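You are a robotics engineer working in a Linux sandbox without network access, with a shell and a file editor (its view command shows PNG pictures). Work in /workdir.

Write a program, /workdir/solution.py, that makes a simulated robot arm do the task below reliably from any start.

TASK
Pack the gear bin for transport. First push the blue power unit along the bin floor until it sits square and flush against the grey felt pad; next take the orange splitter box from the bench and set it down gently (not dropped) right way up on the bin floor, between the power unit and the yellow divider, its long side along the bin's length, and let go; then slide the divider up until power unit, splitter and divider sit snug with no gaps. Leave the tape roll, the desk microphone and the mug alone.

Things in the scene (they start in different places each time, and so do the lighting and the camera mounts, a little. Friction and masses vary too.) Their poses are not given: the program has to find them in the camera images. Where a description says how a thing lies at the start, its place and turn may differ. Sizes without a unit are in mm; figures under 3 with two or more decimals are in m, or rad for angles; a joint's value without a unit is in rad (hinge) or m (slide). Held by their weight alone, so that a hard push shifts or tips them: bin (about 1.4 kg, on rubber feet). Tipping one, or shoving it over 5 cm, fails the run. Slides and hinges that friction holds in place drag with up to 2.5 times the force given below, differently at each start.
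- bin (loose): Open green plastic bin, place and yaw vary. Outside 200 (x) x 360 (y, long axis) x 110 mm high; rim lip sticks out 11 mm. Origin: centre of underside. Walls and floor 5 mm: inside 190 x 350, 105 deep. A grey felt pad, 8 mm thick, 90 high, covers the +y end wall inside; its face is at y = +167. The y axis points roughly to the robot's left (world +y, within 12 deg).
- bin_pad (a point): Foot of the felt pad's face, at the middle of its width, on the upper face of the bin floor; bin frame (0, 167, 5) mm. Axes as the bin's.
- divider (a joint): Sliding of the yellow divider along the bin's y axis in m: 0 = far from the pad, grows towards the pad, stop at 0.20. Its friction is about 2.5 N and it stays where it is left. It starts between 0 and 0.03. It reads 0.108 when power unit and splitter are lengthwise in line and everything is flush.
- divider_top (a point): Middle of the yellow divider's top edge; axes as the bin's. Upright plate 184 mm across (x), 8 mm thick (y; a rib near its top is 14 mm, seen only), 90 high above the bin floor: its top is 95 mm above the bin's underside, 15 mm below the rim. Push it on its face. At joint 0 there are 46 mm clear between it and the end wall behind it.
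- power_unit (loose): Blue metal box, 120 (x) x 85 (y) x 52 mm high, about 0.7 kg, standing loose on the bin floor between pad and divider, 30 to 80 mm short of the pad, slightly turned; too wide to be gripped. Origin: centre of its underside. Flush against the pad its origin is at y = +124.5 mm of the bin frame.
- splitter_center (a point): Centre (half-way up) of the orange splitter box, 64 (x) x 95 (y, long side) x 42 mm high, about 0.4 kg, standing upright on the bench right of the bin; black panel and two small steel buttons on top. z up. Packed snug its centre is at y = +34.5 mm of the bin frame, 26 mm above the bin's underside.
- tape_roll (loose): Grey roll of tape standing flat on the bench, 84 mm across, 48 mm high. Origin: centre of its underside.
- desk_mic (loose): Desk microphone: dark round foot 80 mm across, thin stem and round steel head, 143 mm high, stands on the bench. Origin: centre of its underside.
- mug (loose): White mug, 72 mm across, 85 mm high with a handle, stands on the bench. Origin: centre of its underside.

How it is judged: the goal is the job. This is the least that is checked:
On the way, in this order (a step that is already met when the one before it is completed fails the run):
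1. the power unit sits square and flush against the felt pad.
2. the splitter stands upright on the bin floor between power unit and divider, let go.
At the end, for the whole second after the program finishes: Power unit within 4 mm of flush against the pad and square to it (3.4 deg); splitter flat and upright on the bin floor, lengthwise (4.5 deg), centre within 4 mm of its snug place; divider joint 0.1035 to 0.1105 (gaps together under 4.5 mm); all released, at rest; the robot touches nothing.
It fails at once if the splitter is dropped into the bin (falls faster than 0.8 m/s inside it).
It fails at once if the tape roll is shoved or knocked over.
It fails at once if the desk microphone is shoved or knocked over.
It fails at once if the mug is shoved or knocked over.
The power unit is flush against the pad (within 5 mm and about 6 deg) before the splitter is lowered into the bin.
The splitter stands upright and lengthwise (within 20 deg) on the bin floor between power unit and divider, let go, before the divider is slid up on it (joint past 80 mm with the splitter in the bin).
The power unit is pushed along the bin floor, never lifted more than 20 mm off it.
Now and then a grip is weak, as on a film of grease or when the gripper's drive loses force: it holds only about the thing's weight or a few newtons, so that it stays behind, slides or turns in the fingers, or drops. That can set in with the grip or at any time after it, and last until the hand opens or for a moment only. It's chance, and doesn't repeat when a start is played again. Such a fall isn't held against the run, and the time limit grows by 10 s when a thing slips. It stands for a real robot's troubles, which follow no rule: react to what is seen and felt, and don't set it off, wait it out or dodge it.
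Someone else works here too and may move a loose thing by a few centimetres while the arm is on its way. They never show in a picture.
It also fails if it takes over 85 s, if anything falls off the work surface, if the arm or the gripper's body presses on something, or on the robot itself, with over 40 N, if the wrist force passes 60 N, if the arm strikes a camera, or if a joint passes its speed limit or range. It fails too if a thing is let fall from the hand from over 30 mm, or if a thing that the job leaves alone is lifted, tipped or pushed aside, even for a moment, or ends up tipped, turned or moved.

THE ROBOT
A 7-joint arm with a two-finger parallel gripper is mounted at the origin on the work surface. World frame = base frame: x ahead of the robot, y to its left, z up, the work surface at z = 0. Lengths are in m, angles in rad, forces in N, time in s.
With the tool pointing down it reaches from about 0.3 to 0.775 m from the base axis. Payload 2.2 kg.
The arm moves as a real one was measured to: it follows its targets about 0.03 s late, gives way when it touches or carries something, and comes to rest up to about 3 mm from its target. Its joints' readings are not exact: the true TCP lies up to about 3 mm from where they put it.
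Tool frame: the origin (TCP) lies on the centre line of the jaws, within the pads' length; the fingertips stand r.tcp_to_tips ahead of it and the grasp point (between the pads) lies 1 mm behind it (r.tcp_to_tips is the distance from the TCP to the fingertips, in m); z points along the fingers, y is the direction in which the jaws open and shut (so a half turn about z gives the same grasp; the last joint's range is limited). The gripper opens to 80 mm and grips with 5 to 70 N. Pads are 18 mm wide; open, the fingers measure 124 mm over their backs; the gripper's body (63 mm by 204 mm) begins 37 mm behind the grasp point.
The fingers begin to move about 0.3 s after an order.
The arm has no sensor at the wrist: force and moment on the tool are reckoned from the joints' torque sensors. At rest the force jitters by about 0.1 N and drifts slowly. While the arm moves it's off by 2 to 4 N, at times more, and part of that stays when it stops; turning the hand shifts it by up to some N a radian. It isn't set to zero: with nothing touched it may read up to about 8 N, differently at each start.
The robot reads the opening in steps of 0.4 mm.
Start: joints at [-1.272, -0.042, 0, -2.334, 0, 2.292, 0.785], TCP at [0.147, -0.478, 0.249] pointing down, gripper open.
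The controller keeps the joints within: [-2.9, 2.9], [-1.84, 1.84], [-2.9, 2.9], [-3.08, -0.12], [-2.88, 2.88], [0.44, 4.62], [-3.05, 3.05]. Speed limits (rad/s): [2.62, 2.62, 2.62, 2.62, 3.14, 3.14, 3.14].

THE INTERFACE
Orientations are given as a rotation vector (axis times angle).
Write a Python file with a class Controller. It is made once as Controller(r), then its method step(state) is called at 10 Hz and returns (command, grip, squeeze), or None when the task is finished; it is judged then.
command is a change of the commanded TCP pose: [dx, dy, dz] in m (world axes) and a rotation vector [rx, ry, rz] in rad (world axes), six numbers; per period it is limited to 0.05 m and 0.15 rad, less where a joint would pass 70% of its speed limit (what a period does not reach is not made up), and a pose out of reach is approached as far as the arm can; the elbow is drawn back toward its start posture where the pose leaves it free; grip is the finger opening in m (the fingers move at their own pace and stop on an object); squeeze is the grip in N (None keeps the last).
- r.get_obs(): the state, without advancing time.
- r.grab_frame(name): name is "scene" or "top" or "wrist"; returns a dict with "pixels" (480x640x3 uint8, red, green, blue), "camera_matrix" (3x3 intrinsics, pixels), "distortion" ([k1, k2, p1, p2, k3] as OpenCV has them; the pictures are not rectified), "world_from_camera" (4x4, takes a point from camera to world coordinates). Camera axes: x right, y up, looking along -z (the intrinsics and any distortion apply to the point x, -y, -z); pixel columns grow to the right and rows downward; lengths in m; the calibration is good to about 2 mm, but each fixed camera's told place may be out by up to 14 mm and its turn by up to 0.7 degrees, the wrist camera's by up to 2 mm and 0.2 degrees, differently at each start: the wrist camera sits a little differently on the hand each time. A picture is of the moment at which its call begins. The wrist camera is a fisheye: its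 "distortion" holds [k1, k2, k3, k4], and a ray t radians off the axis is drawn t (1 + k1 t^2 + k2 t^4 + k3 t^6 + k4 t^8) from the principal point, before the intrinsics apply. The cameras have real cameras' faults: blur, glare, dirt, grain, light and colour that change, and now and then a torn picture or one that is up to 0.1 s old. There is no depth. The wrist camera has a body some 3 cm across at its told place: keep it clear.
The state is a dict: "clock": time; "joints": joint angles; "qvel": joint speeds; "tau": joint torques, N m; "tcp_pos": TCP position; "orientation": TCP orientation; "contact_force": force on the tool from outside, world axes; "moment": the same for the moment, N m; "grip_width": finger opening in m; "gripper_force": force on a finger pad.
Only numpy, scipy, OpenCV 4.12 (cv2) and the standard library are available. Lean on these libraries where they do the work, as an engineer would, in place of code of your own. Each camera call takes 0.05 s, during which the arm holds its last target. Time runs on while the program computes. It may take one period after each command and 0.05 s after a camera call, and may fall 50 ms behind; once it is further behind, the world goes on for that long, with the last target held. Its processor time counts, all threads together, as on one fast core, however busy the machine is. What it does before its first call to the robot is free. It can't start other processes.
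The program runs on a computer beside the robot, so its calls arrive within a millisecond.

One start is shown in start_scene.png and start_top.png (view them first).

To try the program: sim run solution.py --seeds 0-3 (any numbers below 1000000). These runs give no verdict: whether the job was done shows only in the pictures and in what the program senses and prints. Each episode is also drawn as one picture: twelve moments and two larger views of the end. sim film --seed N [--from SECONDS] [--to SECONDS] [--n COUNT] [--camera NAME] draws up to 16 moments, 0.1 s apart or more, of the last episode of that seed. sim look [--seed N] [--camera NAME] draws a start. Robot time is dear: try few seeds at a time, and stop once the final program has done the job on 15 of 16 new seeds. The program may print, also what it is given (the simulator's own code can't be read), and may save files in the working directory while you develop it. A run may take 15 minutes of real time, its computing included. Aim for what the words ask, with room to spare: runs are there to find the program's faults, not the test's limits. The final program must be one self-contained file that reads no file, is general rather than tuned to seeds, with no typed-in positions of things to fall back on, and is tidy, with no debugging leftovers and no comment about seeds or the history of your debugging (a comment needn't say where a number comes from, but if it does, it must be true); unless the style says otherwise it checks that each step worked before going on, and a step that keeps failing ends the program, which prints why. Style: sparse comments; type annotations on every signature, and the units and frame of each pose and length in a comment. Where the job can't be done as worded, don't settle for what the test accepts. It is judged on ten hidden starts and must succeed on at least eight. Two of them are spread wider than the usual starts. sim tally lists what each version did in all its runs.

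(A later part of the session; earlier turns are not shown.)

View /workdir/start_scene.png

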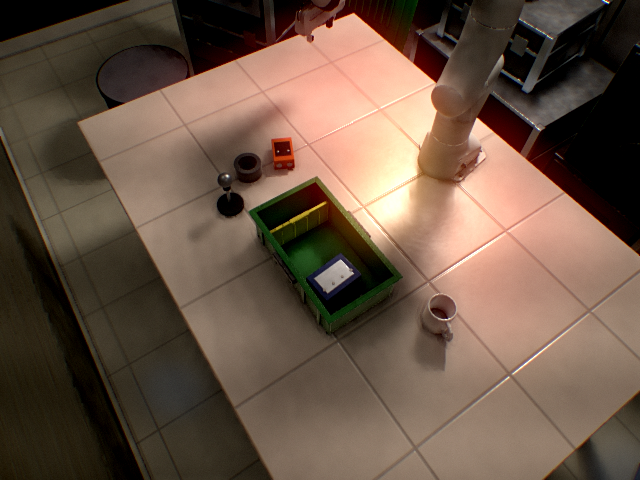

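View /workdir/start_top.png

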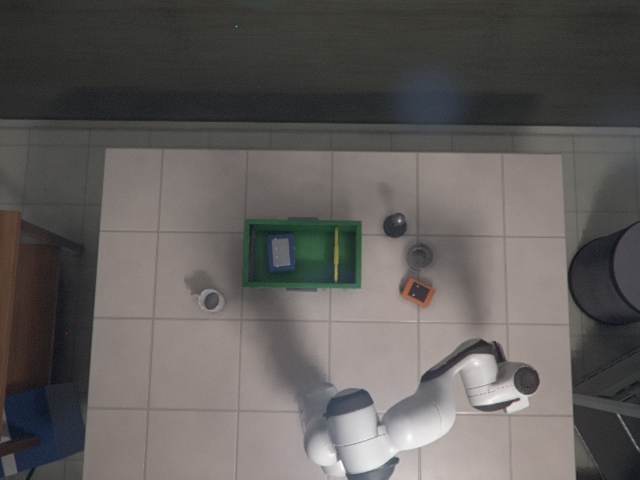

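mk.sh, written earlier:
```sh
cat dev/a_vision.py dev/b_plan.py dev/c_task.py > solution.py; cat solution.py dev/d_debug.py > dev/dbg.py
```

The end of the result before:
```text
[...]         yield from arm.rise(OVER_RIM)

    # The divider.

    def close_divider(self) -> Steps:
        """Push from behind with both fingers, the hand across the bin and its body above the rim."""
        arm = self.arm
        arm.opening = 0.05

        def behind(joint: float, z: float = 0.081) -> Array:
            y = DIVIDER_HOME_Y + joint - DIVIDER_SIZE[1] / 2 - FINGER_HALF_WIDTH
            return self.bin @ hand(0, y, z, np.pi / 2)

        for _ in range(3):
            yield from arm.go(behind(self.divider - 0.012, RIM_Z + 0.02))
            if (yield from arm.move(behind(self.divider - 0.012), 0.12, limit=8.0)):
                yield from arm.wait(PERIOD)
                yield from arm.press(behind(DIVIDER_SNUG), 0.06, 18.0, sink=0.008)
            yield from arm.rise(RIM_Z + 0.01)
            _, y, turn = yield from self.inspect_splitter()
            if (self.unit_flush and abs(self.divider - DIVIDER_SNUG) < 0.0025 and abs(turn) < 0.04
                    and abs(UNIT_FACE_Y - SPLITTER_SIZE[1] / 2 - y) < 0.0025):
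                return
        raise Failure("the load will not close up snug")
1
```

```bash
cd /workdir; cat > dev/t8.py <<'E'
import sys,pickle;sys.path.insert(0,'.')
from solution import *
np.set_printoptions(precision=2,suppress=True,linewidth=170)
ims=[]
for n in sys.argv[1:]:
  L=pickle.load(open(f'data/r_{n}.pkl','rb'));F=L['frames']
  idx=[i for i,x in enumerate(F) if x[1]=='wrist' and (np.linalg.inv(x[4])@x[6])[1,3]<-.15 and x[6][2,3]>.16][:2]
  S=F[idx[1]][5];B=F[idx[0]][4];c=Clutter(S[:2,3]);cs=[]
  for i in [idx[0]-1]+idx:
    v=View(*F[i][2:4]).without(apply(S,SPLITTER.points),apply(B,BIN.points));c.add(v,1 if i in idx else .3);k=Clutter(S[:2,3]);k.add(v);cs.append(k)
  P=[tuple(np.round((p-c.centre+c.HALF)/c.SCALE).astype(int)) for p in c.places()];o=[]
  for k in cs:
    r=[]
    for V,p in((k.tape_votes,P[0]),(k.mic_votes,P[1])):
        W=V.copy()
        for q in P: cv2.circle(W,q,35,0,-1)
        r+=[V[p[1]-1:p[1]+2,p[0]-1:p[0]+2].max(),W.max()]
    o.append(np.array(r))
  print(n,*o,[int(np.linalg.norm(p-S[:2,3])*1e3) for p in c.places()])
  p=View(*F[idx[0]][2:4]).plan(.01,c.centre,.3,.002);im=np.ascontiguousarray(p.rgb[...,::-1]*1.2).clip(0,255).astype('u1')
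  cv2.circle(im,P[1],20,(0,0,255),1);cv2.circle(im,P[0],21,(255,0,0),1);cv2.putText(im,n,(3,15),0,.5,(0,255,255));ims.append(cv2.resize(im,(300,300)))
ims+=[ims[0]*0]*(-len(ims)%6)
cv2.imwrite('m.png',np.vstack([np.hstack(ims[k:k+6]) for k in range(0,len(ims),6)]))
E
python3 dev/t8.py 5 6 9 10 11 13 14 15 16 17 18 19 20 21 22 23 24
```

View /workdir/m.png

```text
5 [0.33 0.17 0.12 0.41] [0.49 0.19 0.94 0.38] [0.44 0.08 0.75 0.26] [145, 119]
6 [0.31 0.19 0.52 0.38] [0.47 0.14 0.82 0.25] [0.34 0.14 0.57 0.25] [198, 107]
9 [0.1  0.1  0.29 0.38] [0.32 0.1  0.79 0.3 ] [0.22 0.07 0.62 0.3 ] [118, 102]
10 [0.4  0.25 0.33 0.5 ] [0.34 0.08 0.87 0.26] [0.3  0.06 0.78 0.34] [107, 101]
11 [0.54 0.2  0.53 0.41] [0.6  0.12 0.99 0.44] [0.6  0.08 0.65 0.38] [222, 149]
13 [0.53 0.16 0.54 0.56] [0.44 0.1  0.96 0.33] [0.36 0.09 0.77 0.21] [124, 120]
14 [0.45 0.31 0.47 0.47] [0.31 0.09 0.82 0.18] [0.32 0.1  0.67 0.18] [145, 259]
15 [0.13 0.06 0.3  0.21] [0.36 0.12 0.8  0.34] [0.4  0.2  0.82 0.34] [235, 135]
16 [ 0.17  0.1  -0.04  0.29] [0.33 0.1  0.88 0.35] [0.32 0.07 0.57 0.16] [116, 128]
17 [0.56 0.25 0.45 0.32] [0.36 0.14 0.78 0.36] [0.31 0.07 0.72 0.23] [118, 167]
18 [0.18 0.08 0.3  0.3 ] [0.29 0.08 0.85 0.24] [0.3  0.07 0.59 0.18] [144, 97]
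19 [0.52 0.25 0.44 0.22] [0.45 0.11 0.52 0.27] [0.32 0.2  0.61 0.53] [174, 184]
20 [0.29 0.1  0.14 0.36] [0.44 0.14 0.9  0.43] [0.36 0.09 0.44 0.31] [144, 154]
21 [0.46 0.19 0.43 0.47] [0.41 0.26 0.89 0.34] [0.41 0.07 0.74 0.27] [133, 149]
22 [0.55 0.08 0.48 0.29] [0.4  0.23 0.99 0.43] [0.41 0.07 0.64 0.28] [130, 164]
23 [0.43 0.19 0.12 0.48] [0.36 0.23 0.97 0.28] [0.01 0.11 0.32 0.23] [187, 185]
24 [0.45 0.09 0.14 0.29] [0.44 0.14 0.89 0.29] [0.13 0.12 0.8  0.37] [158, 133]
```

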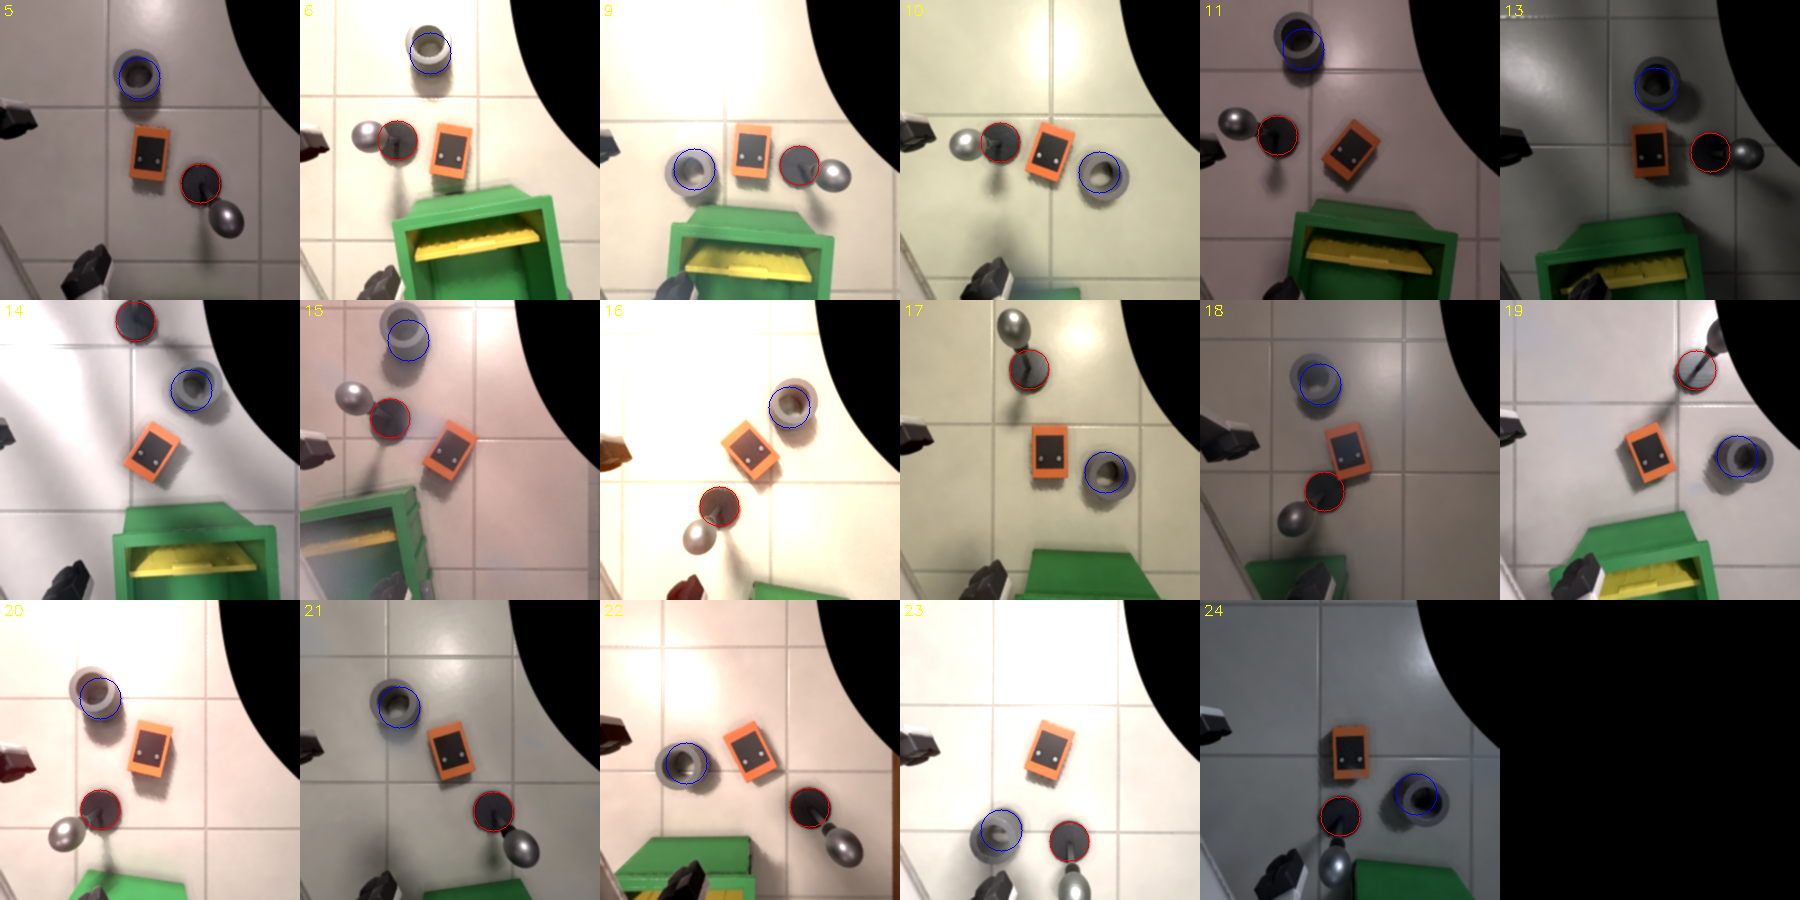

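```bash
cd /workdir; PYTHONPATH=dev python3 - <<'E'
from sub import *
between('dev/a_vision.py',"    def add(self","    def places",'''    def add(self, view: View) -> None:
        self.tape_votes += self.rings(view, TAPE_HEIGHT, (TAPE_RADIUS, TAPE_BORE_RADIUS), False)
        self.mic_votes += self.rings(view, MIC_FOOT_HEIGHT, (MIC_FOOT_RADIUS,), True)
        self.mic_votes += 0.5 * self.rings(view, MIC_HEAD_Z, (MIC_HEAD_RADIUS,), False)

''')
sub('dev/c_task.py',("        clutter.add(self.bin_view.without(apply(self.bin, BIN.points)), 0.3)\n",""),
("0.23, -0.5) @ pose(-0.06)","0.23, -0.5, 0.12) @ pose(-0.05)"),
("""            yield from self.inspect_bin()
        yield from arm.fingers(arm.opening)""","""            yield from self.inspect_bin()
        else:
            raise Failure("the power unit is never where it was last seen")
        yield from arm.fingers(arm.opening)"""))
E
sh dev/mk.sh; cat > dev/mc.py <<'E'
import sys,time;sys.path.insert(0,'.')
from solution import *
np.set_printoptions(precision=0,suppress=True,linewidth=170)
rng=np.random.default_rng(0);N=0;st={'direct':0,'shift':0,'fail':0};ts=[];rooms=[]
def bd(B,p):
    l=apply(np.linalg.inv(B),np.c_[p,np.zeros(len(p))]);return np.linalg.norm(np.maximum(abs(l[:,:2])-[.1,.18],0),axis=1).min()
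while N<600:
    B=pose(rng.uniform(.44,.64),rng.uniform(0,.23),0,rng.uniform(-.25,.25))
    s,t,m=np.c_[rng.uniform(.42,.66,3),rng.uniform(-.45,-.14,3)]
    if min(np.linalg.norm(s-t),np.linalg.norm(s-m),np.linalg.norm(m-t))<.103 or bd(B,np.array([t,m]))<.06 or bd(B,s[None])<.075: continue
    if rng.random()<.4:
        a=rng.uniform(0,7);s=s+rng.uniform(.015,.03)*np.array([np.cos(a),np.sin(a)])
    S=pose(*s,0,rng.uniform(-.85,.85));P=apply(S,np.c_[loop(.032,.0475),np.zeros(len(loop(.032,.0475)))])[:,:2]
    if bd(B,P)<.02 or min(np.linalg.norm(P-t,axis=1).min(),np.linalg.norm(P-m,axis=1).min())<.052: continue
    N+=1;t0=time.process_time();th=obstacles(B,t,m,s);h,r=best_grasp(S,UPRIGHT_GRASPS,th)
    if r>=.006: st['direct']+=1;continue
    h,r=best_grasp(S,LEANING_GRASPS,th);e=plan_shift(S,h,th);ts.append(time.process_time()-t0);rooms.append(r)
    if r<.003 or e is None:
        st['fail']+=1;I=np.linalg.inv(S);print('room %.1f'%(r*1e3),e is None,'tape',apply(I,np.r_[t,0])[:2]*1e3,'mic',apply(I,np.r_[m,0])[:2]*1e3,'bin %.0f'%(bd(B,P)*1e3),hand_coordinates(h)*[0,1e3,1e3,57,57,0],planar(S)*[1e3,1e3,57])
    else: st['shift']+=1
print(st,np.percentile(ts,[50,90,100])*1e3,np.percentile(rooms,[5,25,50])*1e3)
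E
python3 dev/mc.py
```

View /workdir/dev/b_plan.py

```text
room -1000.0 False tape [-265.   80.] mic [-141.  -57.] bin 393 [ -0.  -0.  21. -90.  -0.   0.] [ 640. -470.  -42.]
room -1000.0 False tape [-119.  -35.] mic [-203.  162.] bin 382 [ -0.  -0.  21. -90.  -0.   0.] [ 662. -441.  -32.]
room -1000.0 False tape [-128.  139.] mic [-192. -103.] bin 188 [ -0.  -0.  21. -90.  -0.   0.] [ 668. -416.  -33.]
room -1.0 False tape [ 136. -154.] mic [105. -22.] bin 63 [ -0.  32.  21. -90.  -0.   0.] [ 538. -230.  -44.]
room -1000.0 False tape [-151.  -24.] mic [-143.   98.] bin 319 [ -0.  -0.  21. -90.  -0.   0.] [ 669. -447.  -40.]
room -1000.0 False tape [-156.  -58.] mic [-102.   81.] bin 222 [ -0.  -0.  21. -90.  -0.   0.] [ 659. -447.  -29.]
room -1.0 False tape [84.  5.] mic [-87. 114.] bin 236 [ -0.  -0.  21. -90.  -0.   0.] [ 575. -296.  -36.]
room -1000.0 False tape [-178.  205.] mic [-115.   13.] bin 245 [ -0.  -0.  21. -90.  -0.   0.] [ 660. -426.  -37.]
{'direct': 525, 'shift': 67, 'fail': 8} [ 6. 12. 54.] [-1000.    13.    14.]
```

```text
     1	
     2	
     3	# -------------------------------------------------------------------------------- planning
     4	
     5	GRASP_OPENING = 0.078  # m
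     6	PLACE_TURN = np.radians(52)  # of the splitter, so that the hand fits between the bin's walls
     7	PLACE_Y = 0.016  # m, bin frame
     8	PIVOT_BEHIND = 0.046  # m from its centre to the point the splitter turns about when pushed
     9	LEAN = np.radians(20)  # keeps the hand's body off the wall while a fingertip works next to it
    10	NUDGE_Z = FLOOR_Z + SPLITTER_SIZE[2] - 0.014  # m, bin frame
    11	NUDGE_X = 0.081  # m, bin frame: as near to a wall as the fingertips go
    12	NUDGE_INNER_X = 0.025  # m, bin frame: further in, the camera would near the opposite wall
    13	NUDGE_STANDOFF = 0.0155  # m from the leaning fingertips to the face they touch
    14	
    15	# Rows of (half-size x, half-size y, centre x, centre y, front z) in m, hand frame. Each box runs
    16	# back along -z without end, so it also holds the room that a straight approach needs.
    17	HAND_BOXES = np.array(
    18	    [(0.011, GRASP_OPENING / 2 + back, 0, 0, z)
    19	     for back, z in ((0.012, 0.0), (0.017, -0.012), (0.022, -0.024), (0.026, -0.034))]
    20	    + [(0.0315, BODY_HALF_LENGTH, 0, 0, -0.046), (0.02, 0.02, 0.07, 0.007, -0.073),
    21	       (0.07, 0.07, 0, 0, -0.14)])
    22	SPLITTER_BOXES = np.array([(SPLITTER_SIZE[0] / 2, SPLITTER_SIZE[1] / 2, 0, 0, 0.0)])
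    23	
    24	
    25	def balls(points: Array, z: float, radius: float) -> Array:
    26	    """Rows of (x, y, z, radius) in m, in the frame of the plane `points`."""
    27	    return np.c_[points, np.full((len(points), 2), (z, radius))]
    28	
    29	
    30	def loop(half_x: float, half_y: float) -> Array:
    31	    """Points (m) round a rectangle about the origin."""
    32	    ends = np.array([(1, 1), (-1, 1), (-1, -1), (1, -1), (1, 1)]) * (half_x, half_y)
    33	    return np.vstack([np.linspace(a, b, int(np.linalg.norm(b - a) / 0.012), endpoint=False)
    34	                      for a, b in zip(ends, ends[1:])])
    35	
    36	
    37	def obstacles(bin_at: Array, tape: Array, mic: Array, near: Array) -> Array:
    38	    """Bin, tape roll and microphone round `near`, as balls; poses and places in m, world frame."""
    39	    rim = np.vstack([balls(loop(0.111, 0.191), RIM_Z, 0.001), balls(loop(0.1, 0.18), 0.04, 0.001),
    40	                     balls(loop(WALL_X, 0.175), RIM_Z, 0.001)])
    41	    rim[:, :3] = apply(bin_at, rim[:, :3])
    42	    every = np.vstack([rim, balls(tape + circle(TAPE_RADIUS, 32), TAPE_HEIGHT, 0.001),
    43	                       balls(mic + circle(MIC_FOOT_RADIUS, 32), MIC_FOOT_HEIGHT, 0.001),
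    44	                       balls(mic[None], MIC_HEAD_Z, MIC_HEAD_RADIUS),
    45	                       balls(mic[None], 0.09, 0.012), balls(mic[None], 0.06, 0.008)])
    46	    return every[np.linalg.norm(every[:, :2] - near[:2], axis=1) < 0.24]
    47	
    48	
    49	def clearance(poses: Array, boxes: Array, things: Array) -> Array:
    50	    """Least gap (m) between `boxes` and the balls `things` for each of many world poses."""
    51	    local = (things[None, :, :3] - poses[:, None, :3, 3]) @ poses[:, :3, :3]
    52	    gaps = np.full(len(poses), 0.1)
    53	    for half_x, half_y, x, y, z in boxes:
    54	        dx = np.maximum(np.abs(local[..., 0] - x) - half_x, 0)
    55	        dy = np.maximum(np.abs(local[..., 1] - y) - half_y, 0)
    56	        dz = np.maximum(local[..., 2] - z, 0)
    57	        distance = np.sqrt(dx ** 2 + dy ** 2 + dz ** 2) - things[:, 3]
    58	        gaps = np.minimum(gaps, distance.min(axis=1, initial=0.1))
    59	    return gaps
    60	
    61	
    62	def hand_room(poses: Array, things: Array) -> Array:
    63	    """Clearance (m) of the hand at many world poses; negative where the arm cannot hold one."""
    64	    x, y = poses[:, 0, 3], poses[:, 1, 3]
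    65	    last_joint = np.pi / 4 + np.arctan2(y, x) - np.arctan2(poses[:, 1, 0], poses[:, 0, 0])
    66	    held = (np.abs(last_joint) + np.abs(poses[:, 2, 0]) < 2.8) & (np.abs(np.hypot(x, y) - 0.54) < 0.24)
    67	    held &= poses[:, 0, 0] > -0.85
    68	    return np.where(held, clearance(poses, HAND_BOXES, things), -1.0)
    69	
    70	
    71	def grasp(side: int, along: float, depth: float, pitch: float = 0.0) -> Array:
    72	    """Hand pose in the splitter's frame: camera at its `side` end, pads `along` (m) from its
    73	    centre, fingertips `depth` (m) below its top."""
    74	    pads = hand(0, along, SPLITTER_SIZE[2] - depth + PAD_BEHIND_TIPS, side * np.pi / 2, pitch)
    75	    return pads @ pose(z=PAD_BEHIND_TIPS)
    76	
    77	
    78	def grasp_table(options: list[tuple], cost: Callable[..., float]) -> tuple[Array, Array]:
    79	    """Hand poses in the splitter's frame, and the clearance (m) worth giving up to avoid each."""
    80	    return np.array([grasp(*o) for o in options]), np.array([cost(*o) for o in options])
    81	
    82	
    83	UPRIGHT_GRASPS = grasp_table(
    84	    list(product((-1, 1), (0.010, 0.005), (0.024, 0.018))),
    85	    lambda side, along, depth: 0.001 * side + 0.2 * (0.010 - along) + 0.5 * (0.024 - depth))
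    86	LEANING_GRASPS = grasp_table(
    87	    list(product((-1, 1), np.linspace(-0.032, 0.032, 9), (0.021, 0.016), np.linspace(-0.52, 0.52, 9))),
    88	    lambda side, along, depth, pitch: 0.0005 * side + 0.05 * abs(along) + 0.3 * (0.021 - depth)
    89	    + 0.005 * abs(pitch))
    90	
    91	
    92	def best_grasp(at: Array, table: tuple[Array, Array], things: Array) -> tuple[Array, float]:
    93	    """Best hand pose (splitter's frame) for the splitter at world pose `at`, and its clearance (m)."""
    94	    grasps, costs = table
    95	    room = hand_room(at @ grasps, things)
    96	    best = np.argmax(np.minimum(room, 0.014) - costs)
    97	    return grasps[best], room[best]
    98	
    99	
   100	def plan_shift(at: Array, held: Array, things: Array) -> Array | None:
   101	    """Nearby world pose at which the splitter can be gripped from straight above.
   102	
   103	    `at` is its world pose and `held` the hand's pose in its frame while it is taken there.
   104	    """
   105	    steps = np.linspace(-0.075, 0.075, 7)
   106	    moves = np.array(list(product(steps, steps, np.linspace(-1.05, 1.05, 7))))
   107	    moves = moves[np.argsort(np.linalg.norm(moves * [1, 1, 0.06], axis=1))]
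   108	    wanted = min(0.008, hand_room((at @ held)[None], things)[0] - 0.001)
   109	    for margin, move in product((0.018, 0.011), moves):
   110	        end = at @ pose(move[0], move[1], 0, move[2])
   111	        if hand_room(end @ UPRIGHT_GRASPS[0][::4], things).max() < margin:
   112	            continue
   113	        path = np.array([at @ pose(x, y, 0, yaw) for x, y, yaw in np.linspace(0, move, 9)[1:]])
   114	        if (hand_room(path @ held, things).min() > wanted
   115	                and clearance(path @ DOWN, SPLITTER_BOXES, things).min() > 0.005):
   116	            return end
   117	    return None
   118	
   119	
   120	def extent(turn: float) -> Array:
   121	    """Half the splitter's x and y extent (m) when it is turned by `turn` (rad)."""
   122	    return np.abs(pose(yaw=turn)[:2, :2]) @ SPLITTER_SIZE[:2] / 2
   123	
   124	
   125	def turning_stroke(start: Array, side: int, y_range: tuple[float, float]) -> list[Array]:
   126	    """Hand poses (bin frame) that turn the splitter with closed fingers, as far as there is room.
   127	
   128	    `start` is its x, y (m) and yaw (rad) in the bin frame. The fingers push near one end of the
   129	    long face at `side` of x, with the hand's y kept within `y_range` (m).
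   130	    """
   131	    x, y, turn = start
   132	    sense = np.sign(turn)
   133	    end = -side * sense
   134	    about = pose(x, y, 0, turn) @ pose(y=-end * PIVOT_BEHIND)
   135	    path = []
   136	    for gap, turned in [(0.006, 0.0)] + [(0.0, a) for a in np.arange(0, abs(turn) - 0.15, 0.05)]:
   137	        box = about @ pose(yaw=-sense * turned) @ pose(y=end * PIVOT_BEHIND)
   138	        touch = apply(box, np.array([side * (SPLITTER_SIZE[0] / 2 + gap), end * 0.034, 0]))
   139	        tip_x, tip_y = touch[:2] + np.array([side * NUDGE_STANDOFF, side * sense * 0.012])
   140	        half = extent(turn - sense * turned)
   141	        if (not NUDGE_INNER_X < side * tip_x < NUDGE_X or not y_range[0] < tip_y < y_range[1]
   142	                or half[0] - side * box[0, 3] > NUDGE_X - NUDGE_STANDOFF
   143	                or turned and box[1, 3] + half[1] > PAD_Y - UNIT_SIZE[1]):
   144	            break
   145	        path.append(hand(tip_x, tip_y, NUDGE_Z, pitch=side * LEAN))
   146	    return path
   147	
   148	
   149	def squaring_stroke(start: Array, side: int, y_range: tuple[float, float]) -> list[Array]:
   150	    """Hand poses (bin frame) that push the splitter square and to the middle with both fingers.
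   151	
   152	    The arguments are those of `turning_stroke`.
   153	    """
   154	    x, y, turn = start
   155	    tip_y = np.clip(y, y_range[0], 0.030)
   156	    outside = SPLITTER_SIZE[0] / 2 + NUDGE_STANDOFF
   157	    first = x + side * (outside / np.cos(turn) + 0.037 * np.tan(abs(turn)) + 0.004)
   158	    first -= (tip_y - y) * np.tan(turn)
   159	    last = side * np.clip(outside + side * x - PIVOT_BEHIND * abs(turn), NUDGE_INNER_X, outside)
   160	    if abs(first) > NUDGE_X + 0.002 or abs(tip_y - y) > 0.02:
   161	        return []
   162	    return [hand(tip_x, tip_y, NUDGE_Z, pitch=side * LEAN)
   163	            for tip_x in (np.clip(first, -NUDGE_X, NUDGE_X), last)]
   164	
   165	
   166	# ---------------------------------------------------------------------------------- moving
   167	
   168	
   169	class Arm:
   170	    """Motions of the hand, as generators that yield one command per period."""
   171	
   172	    def __init__(self, robot: Any) -> None:
   173	        self.robot = robot
   174	        self.state = robot.get_obs()
   175	        self.tips = pose(z=robot.tcp_to_tips)
   176	        self.target = self.at
   177	        self.opening, self.squeeze = MAX_OPENING, 20.0
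   178	        self.carrying = False
   179	
   180	    @property
   181	    def at(self) -> Array:
   182	        """Measured hand pose, world frame."""
   183	        tcp = pose(*self.state["tcp_pos"])
   184	        tcp[:3, :3] = Rotation.from_rotvec(self.state["orientation"]).as_matrix()
   185	        return tcp @ self.tips
   186	
   187	    @property
   188	    def force(self) -> Array:
   189	        """N, world axes."""
   190	        return np.array(self.state["contact_force"])
   191	
   192	    @property
   193	    def dropped(self) -> bool:
   194	        return self.carrying and abs(self.state["grip_width"] - SPLITTER_SIZE[0]) > 0.008
   195	
   196	    def view(self, camera: str = "wrist") -> View:
   197	        blinds = hand_blinds(self.at, self.state["grip_width"]) if camera == "wrist" else []
   198	        return View(self.robot.grab_frame(camera), blinds)
   199	
   200	    def send(self, at: Array) -> Steps:
   201	        """One period towards the world pose `at`."""
   202	        old, new = (p @ np.linalg.inv(self.tips) for p in (self.target, at))
   203	        self.target = at
   204	        turn = Rotation.from_matrix(new[:3, :3] @ old[:3, :3].T).as_rotvec()
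   205	        yield np.r_[new[:3, 3] - old[:3, 3], turn]
   206	
   207	    def wait(self, seconds: float) -> Steps:
   208	        for _ in range(round(seconds / PERIOD)):
   209	            yield np.zeros(6)
   210	
   211	    def move(self, goal: Array, speed: float = 0.4, limit: float = 25.0) -> Steps:
   212	        """Ease to the world pose `goal` at up to `speed` (m/s).
   213	
   214	        Returns False, having stopped, if the force changes by `limit` (N) or the load is lost.
   215	        """
   216	        start = hand_coordinates(self.target)
   217	        change = hand_coordinates(goal) - start
   218	        length, angle = np.linalg.norm(change[:3]), np.linalg.norm(change[3:])
   219	        duration = max(1.5 * length / speed, np.sqrt(6 * length / 1.8), 1.5 * angle / 1.35,
   220	                       np.sqrt(6 * angle / 6.0), PERIOD)
   221	        count = int(np.ceil(duration / PERIOD))
   222	        rest = self.force
   223	        for share in np.arange(1, count + 1) / count:
   224	            before = self.target
   225	            yield from self.send(hand(*(start + change * share ** 2 * (3 - 2 * share))))
   226	            if np.linalg.norm(self.force - rest) > limit:
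   227	                yield from self.send(before)
   228	                return False
   229	            if self.dropped:
   230	                return False
   231	        return True
   232	
   233	    def settle(self) -> Steps:
   234	        """Come to rest in free space, and make up what the arm fell short of its target."""
   235	        goal = self.target
   236	        for _ in range(3):
   237	            for _ in range(6):
   238	                yield from self.wait(PERIOD)
   239	                if np.abs(self.state["qvel"]).max() < 0.02:
   240	                    break
   241	            error = np.linalg.inv(goal) @ self.at
   242	            if (np.linalg.norm(error[:3, 3]) < 0.002
   243	                    and Rotation.from_matrix(error[:3, :3]).magnitude() < 0.012):
   244	                return
   245	            self.target = self.at
   246	            yield from self.move(goal)
   247	
   248	    def go(self, goal: Array, speed: float = 0.4) -> Steps:
   249	        """Move through free space to the world pose `goal` and rest there."""
   250	        if not (yield from self.move(goal, speed)) and not self.dropped:
   251	            raise Failure("the arm met something on its way")
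   252	        yield from self.settle()
   253	
   254	    def rise(self, z: float) -> Steps:
   255	        """Straight up, until the fingertips are at least at `z` (m, world frame)."""
   256	        if z > self.target[2, 3]:
   257	            yield from self.move(pose(z=z - self.target[2, 3]) @ self.target, 0.2, np.inf)
   258	
   259	    def slide(self, goal: Array, speed: float, rest: Array, limit: float) -> Steps:
   260	        """Move steadily to the place of the world pose `goal` at `speed` (m/s), until the force
   261	        against the motion exceeds `rest` (N, world axes) by `limit` (N). Returns True if it did."""
   262	        start, way = self.target, goal[:3, 3] - self.target[:3, 3]
   263	        length = np.linalg.norm(way)
   264	        count = max(1, round(length / speed / PERIOD))
   265	        for step in range(1, count + 1):
   266	            yield from self.send(pose(*way * step / count) @ start)
   267	            if (rest - self.force) @ way > limit * length:
   268	                return True
   269	        return False
   270	
   271	    def press(self, goal: Array, speed: float, limit: float, beyond: float = 0.005,
   272	              sink: float = 0.0) -> Steps:
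   273	        """Push a thing at `speed` (m/s) to a stop that is expected near the world pose `goal`.
   274	
   275	        The stop is felt as a rise in the drag; `limit` (N) is more than sliding ever takes, and the
   276	        hand goes at most `beyond` (m) past the goal. Once in contact it bears down by `sink` (m),
   277	        which loads the bin's feet so that they hold.
   278	        """
   279	        rest = self.force
   280	        way = goal[:3, 3] - self.target[:3, 3]
   281	        way /= np.linalg.norm(way)
   282	        drags, sunk = [3.0] * 4, 0.0
   283	        for _ in range(120):
   284	            left = (goal[:3, 3] - self.at[:3, 3]) @ way
   285	            drag = (rest - self.force) @ way
   286	            if left > 0.005:
   287	                drags.append(drag)
   288	            stopped = left <= 0.005 and drag > max(np.median(drags[-7:]), 2.5) + 4.0
   289	            if stopped or drag > limit or left < -beyond:
   290	                break
   291	            pace = np.clip(3.0 * (left - 0.004), 0.014, speed)
   292	            down = min(0.002, sink - sunk) if drag > 3.0 else 0.0
   293	            sunk += down
   294	            yield from self.send(pose(*pace * PERIOD * way - [0, 0, down]) @ self.target)
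   295	        lag = (self.target[:3, 3] - self.at[:3, 3]) @ way
   296	        yield from self.move(pose(*[0, 0, sunk] - (lag + 0.003) * way) @ self.target, 0.05, np.inf)
   297	
   298	    def fingers(self, opening: float, squeeze: float = 20.0) -> Steps:
   299	        """Order an opening (m) and a grip (N), and wait until the fingers stand still."""
   300	        ordered = opening == self.opening
   301	        self.opening, self.squeeze = opening, squeeze
   302	        if not ordered:
   303	            yield from self.wait(0.4)
   304	        for _ in range(20):
   305	            before = self.state["grip_width"]
   306	            if abs(before - opening) < 0.0012:
   307	                return
   308	            yield from self.wait(PERIOD)
   309	            if abs(self.state["grip_width"] - before) < 0.0003:
   310	                return
   311
```

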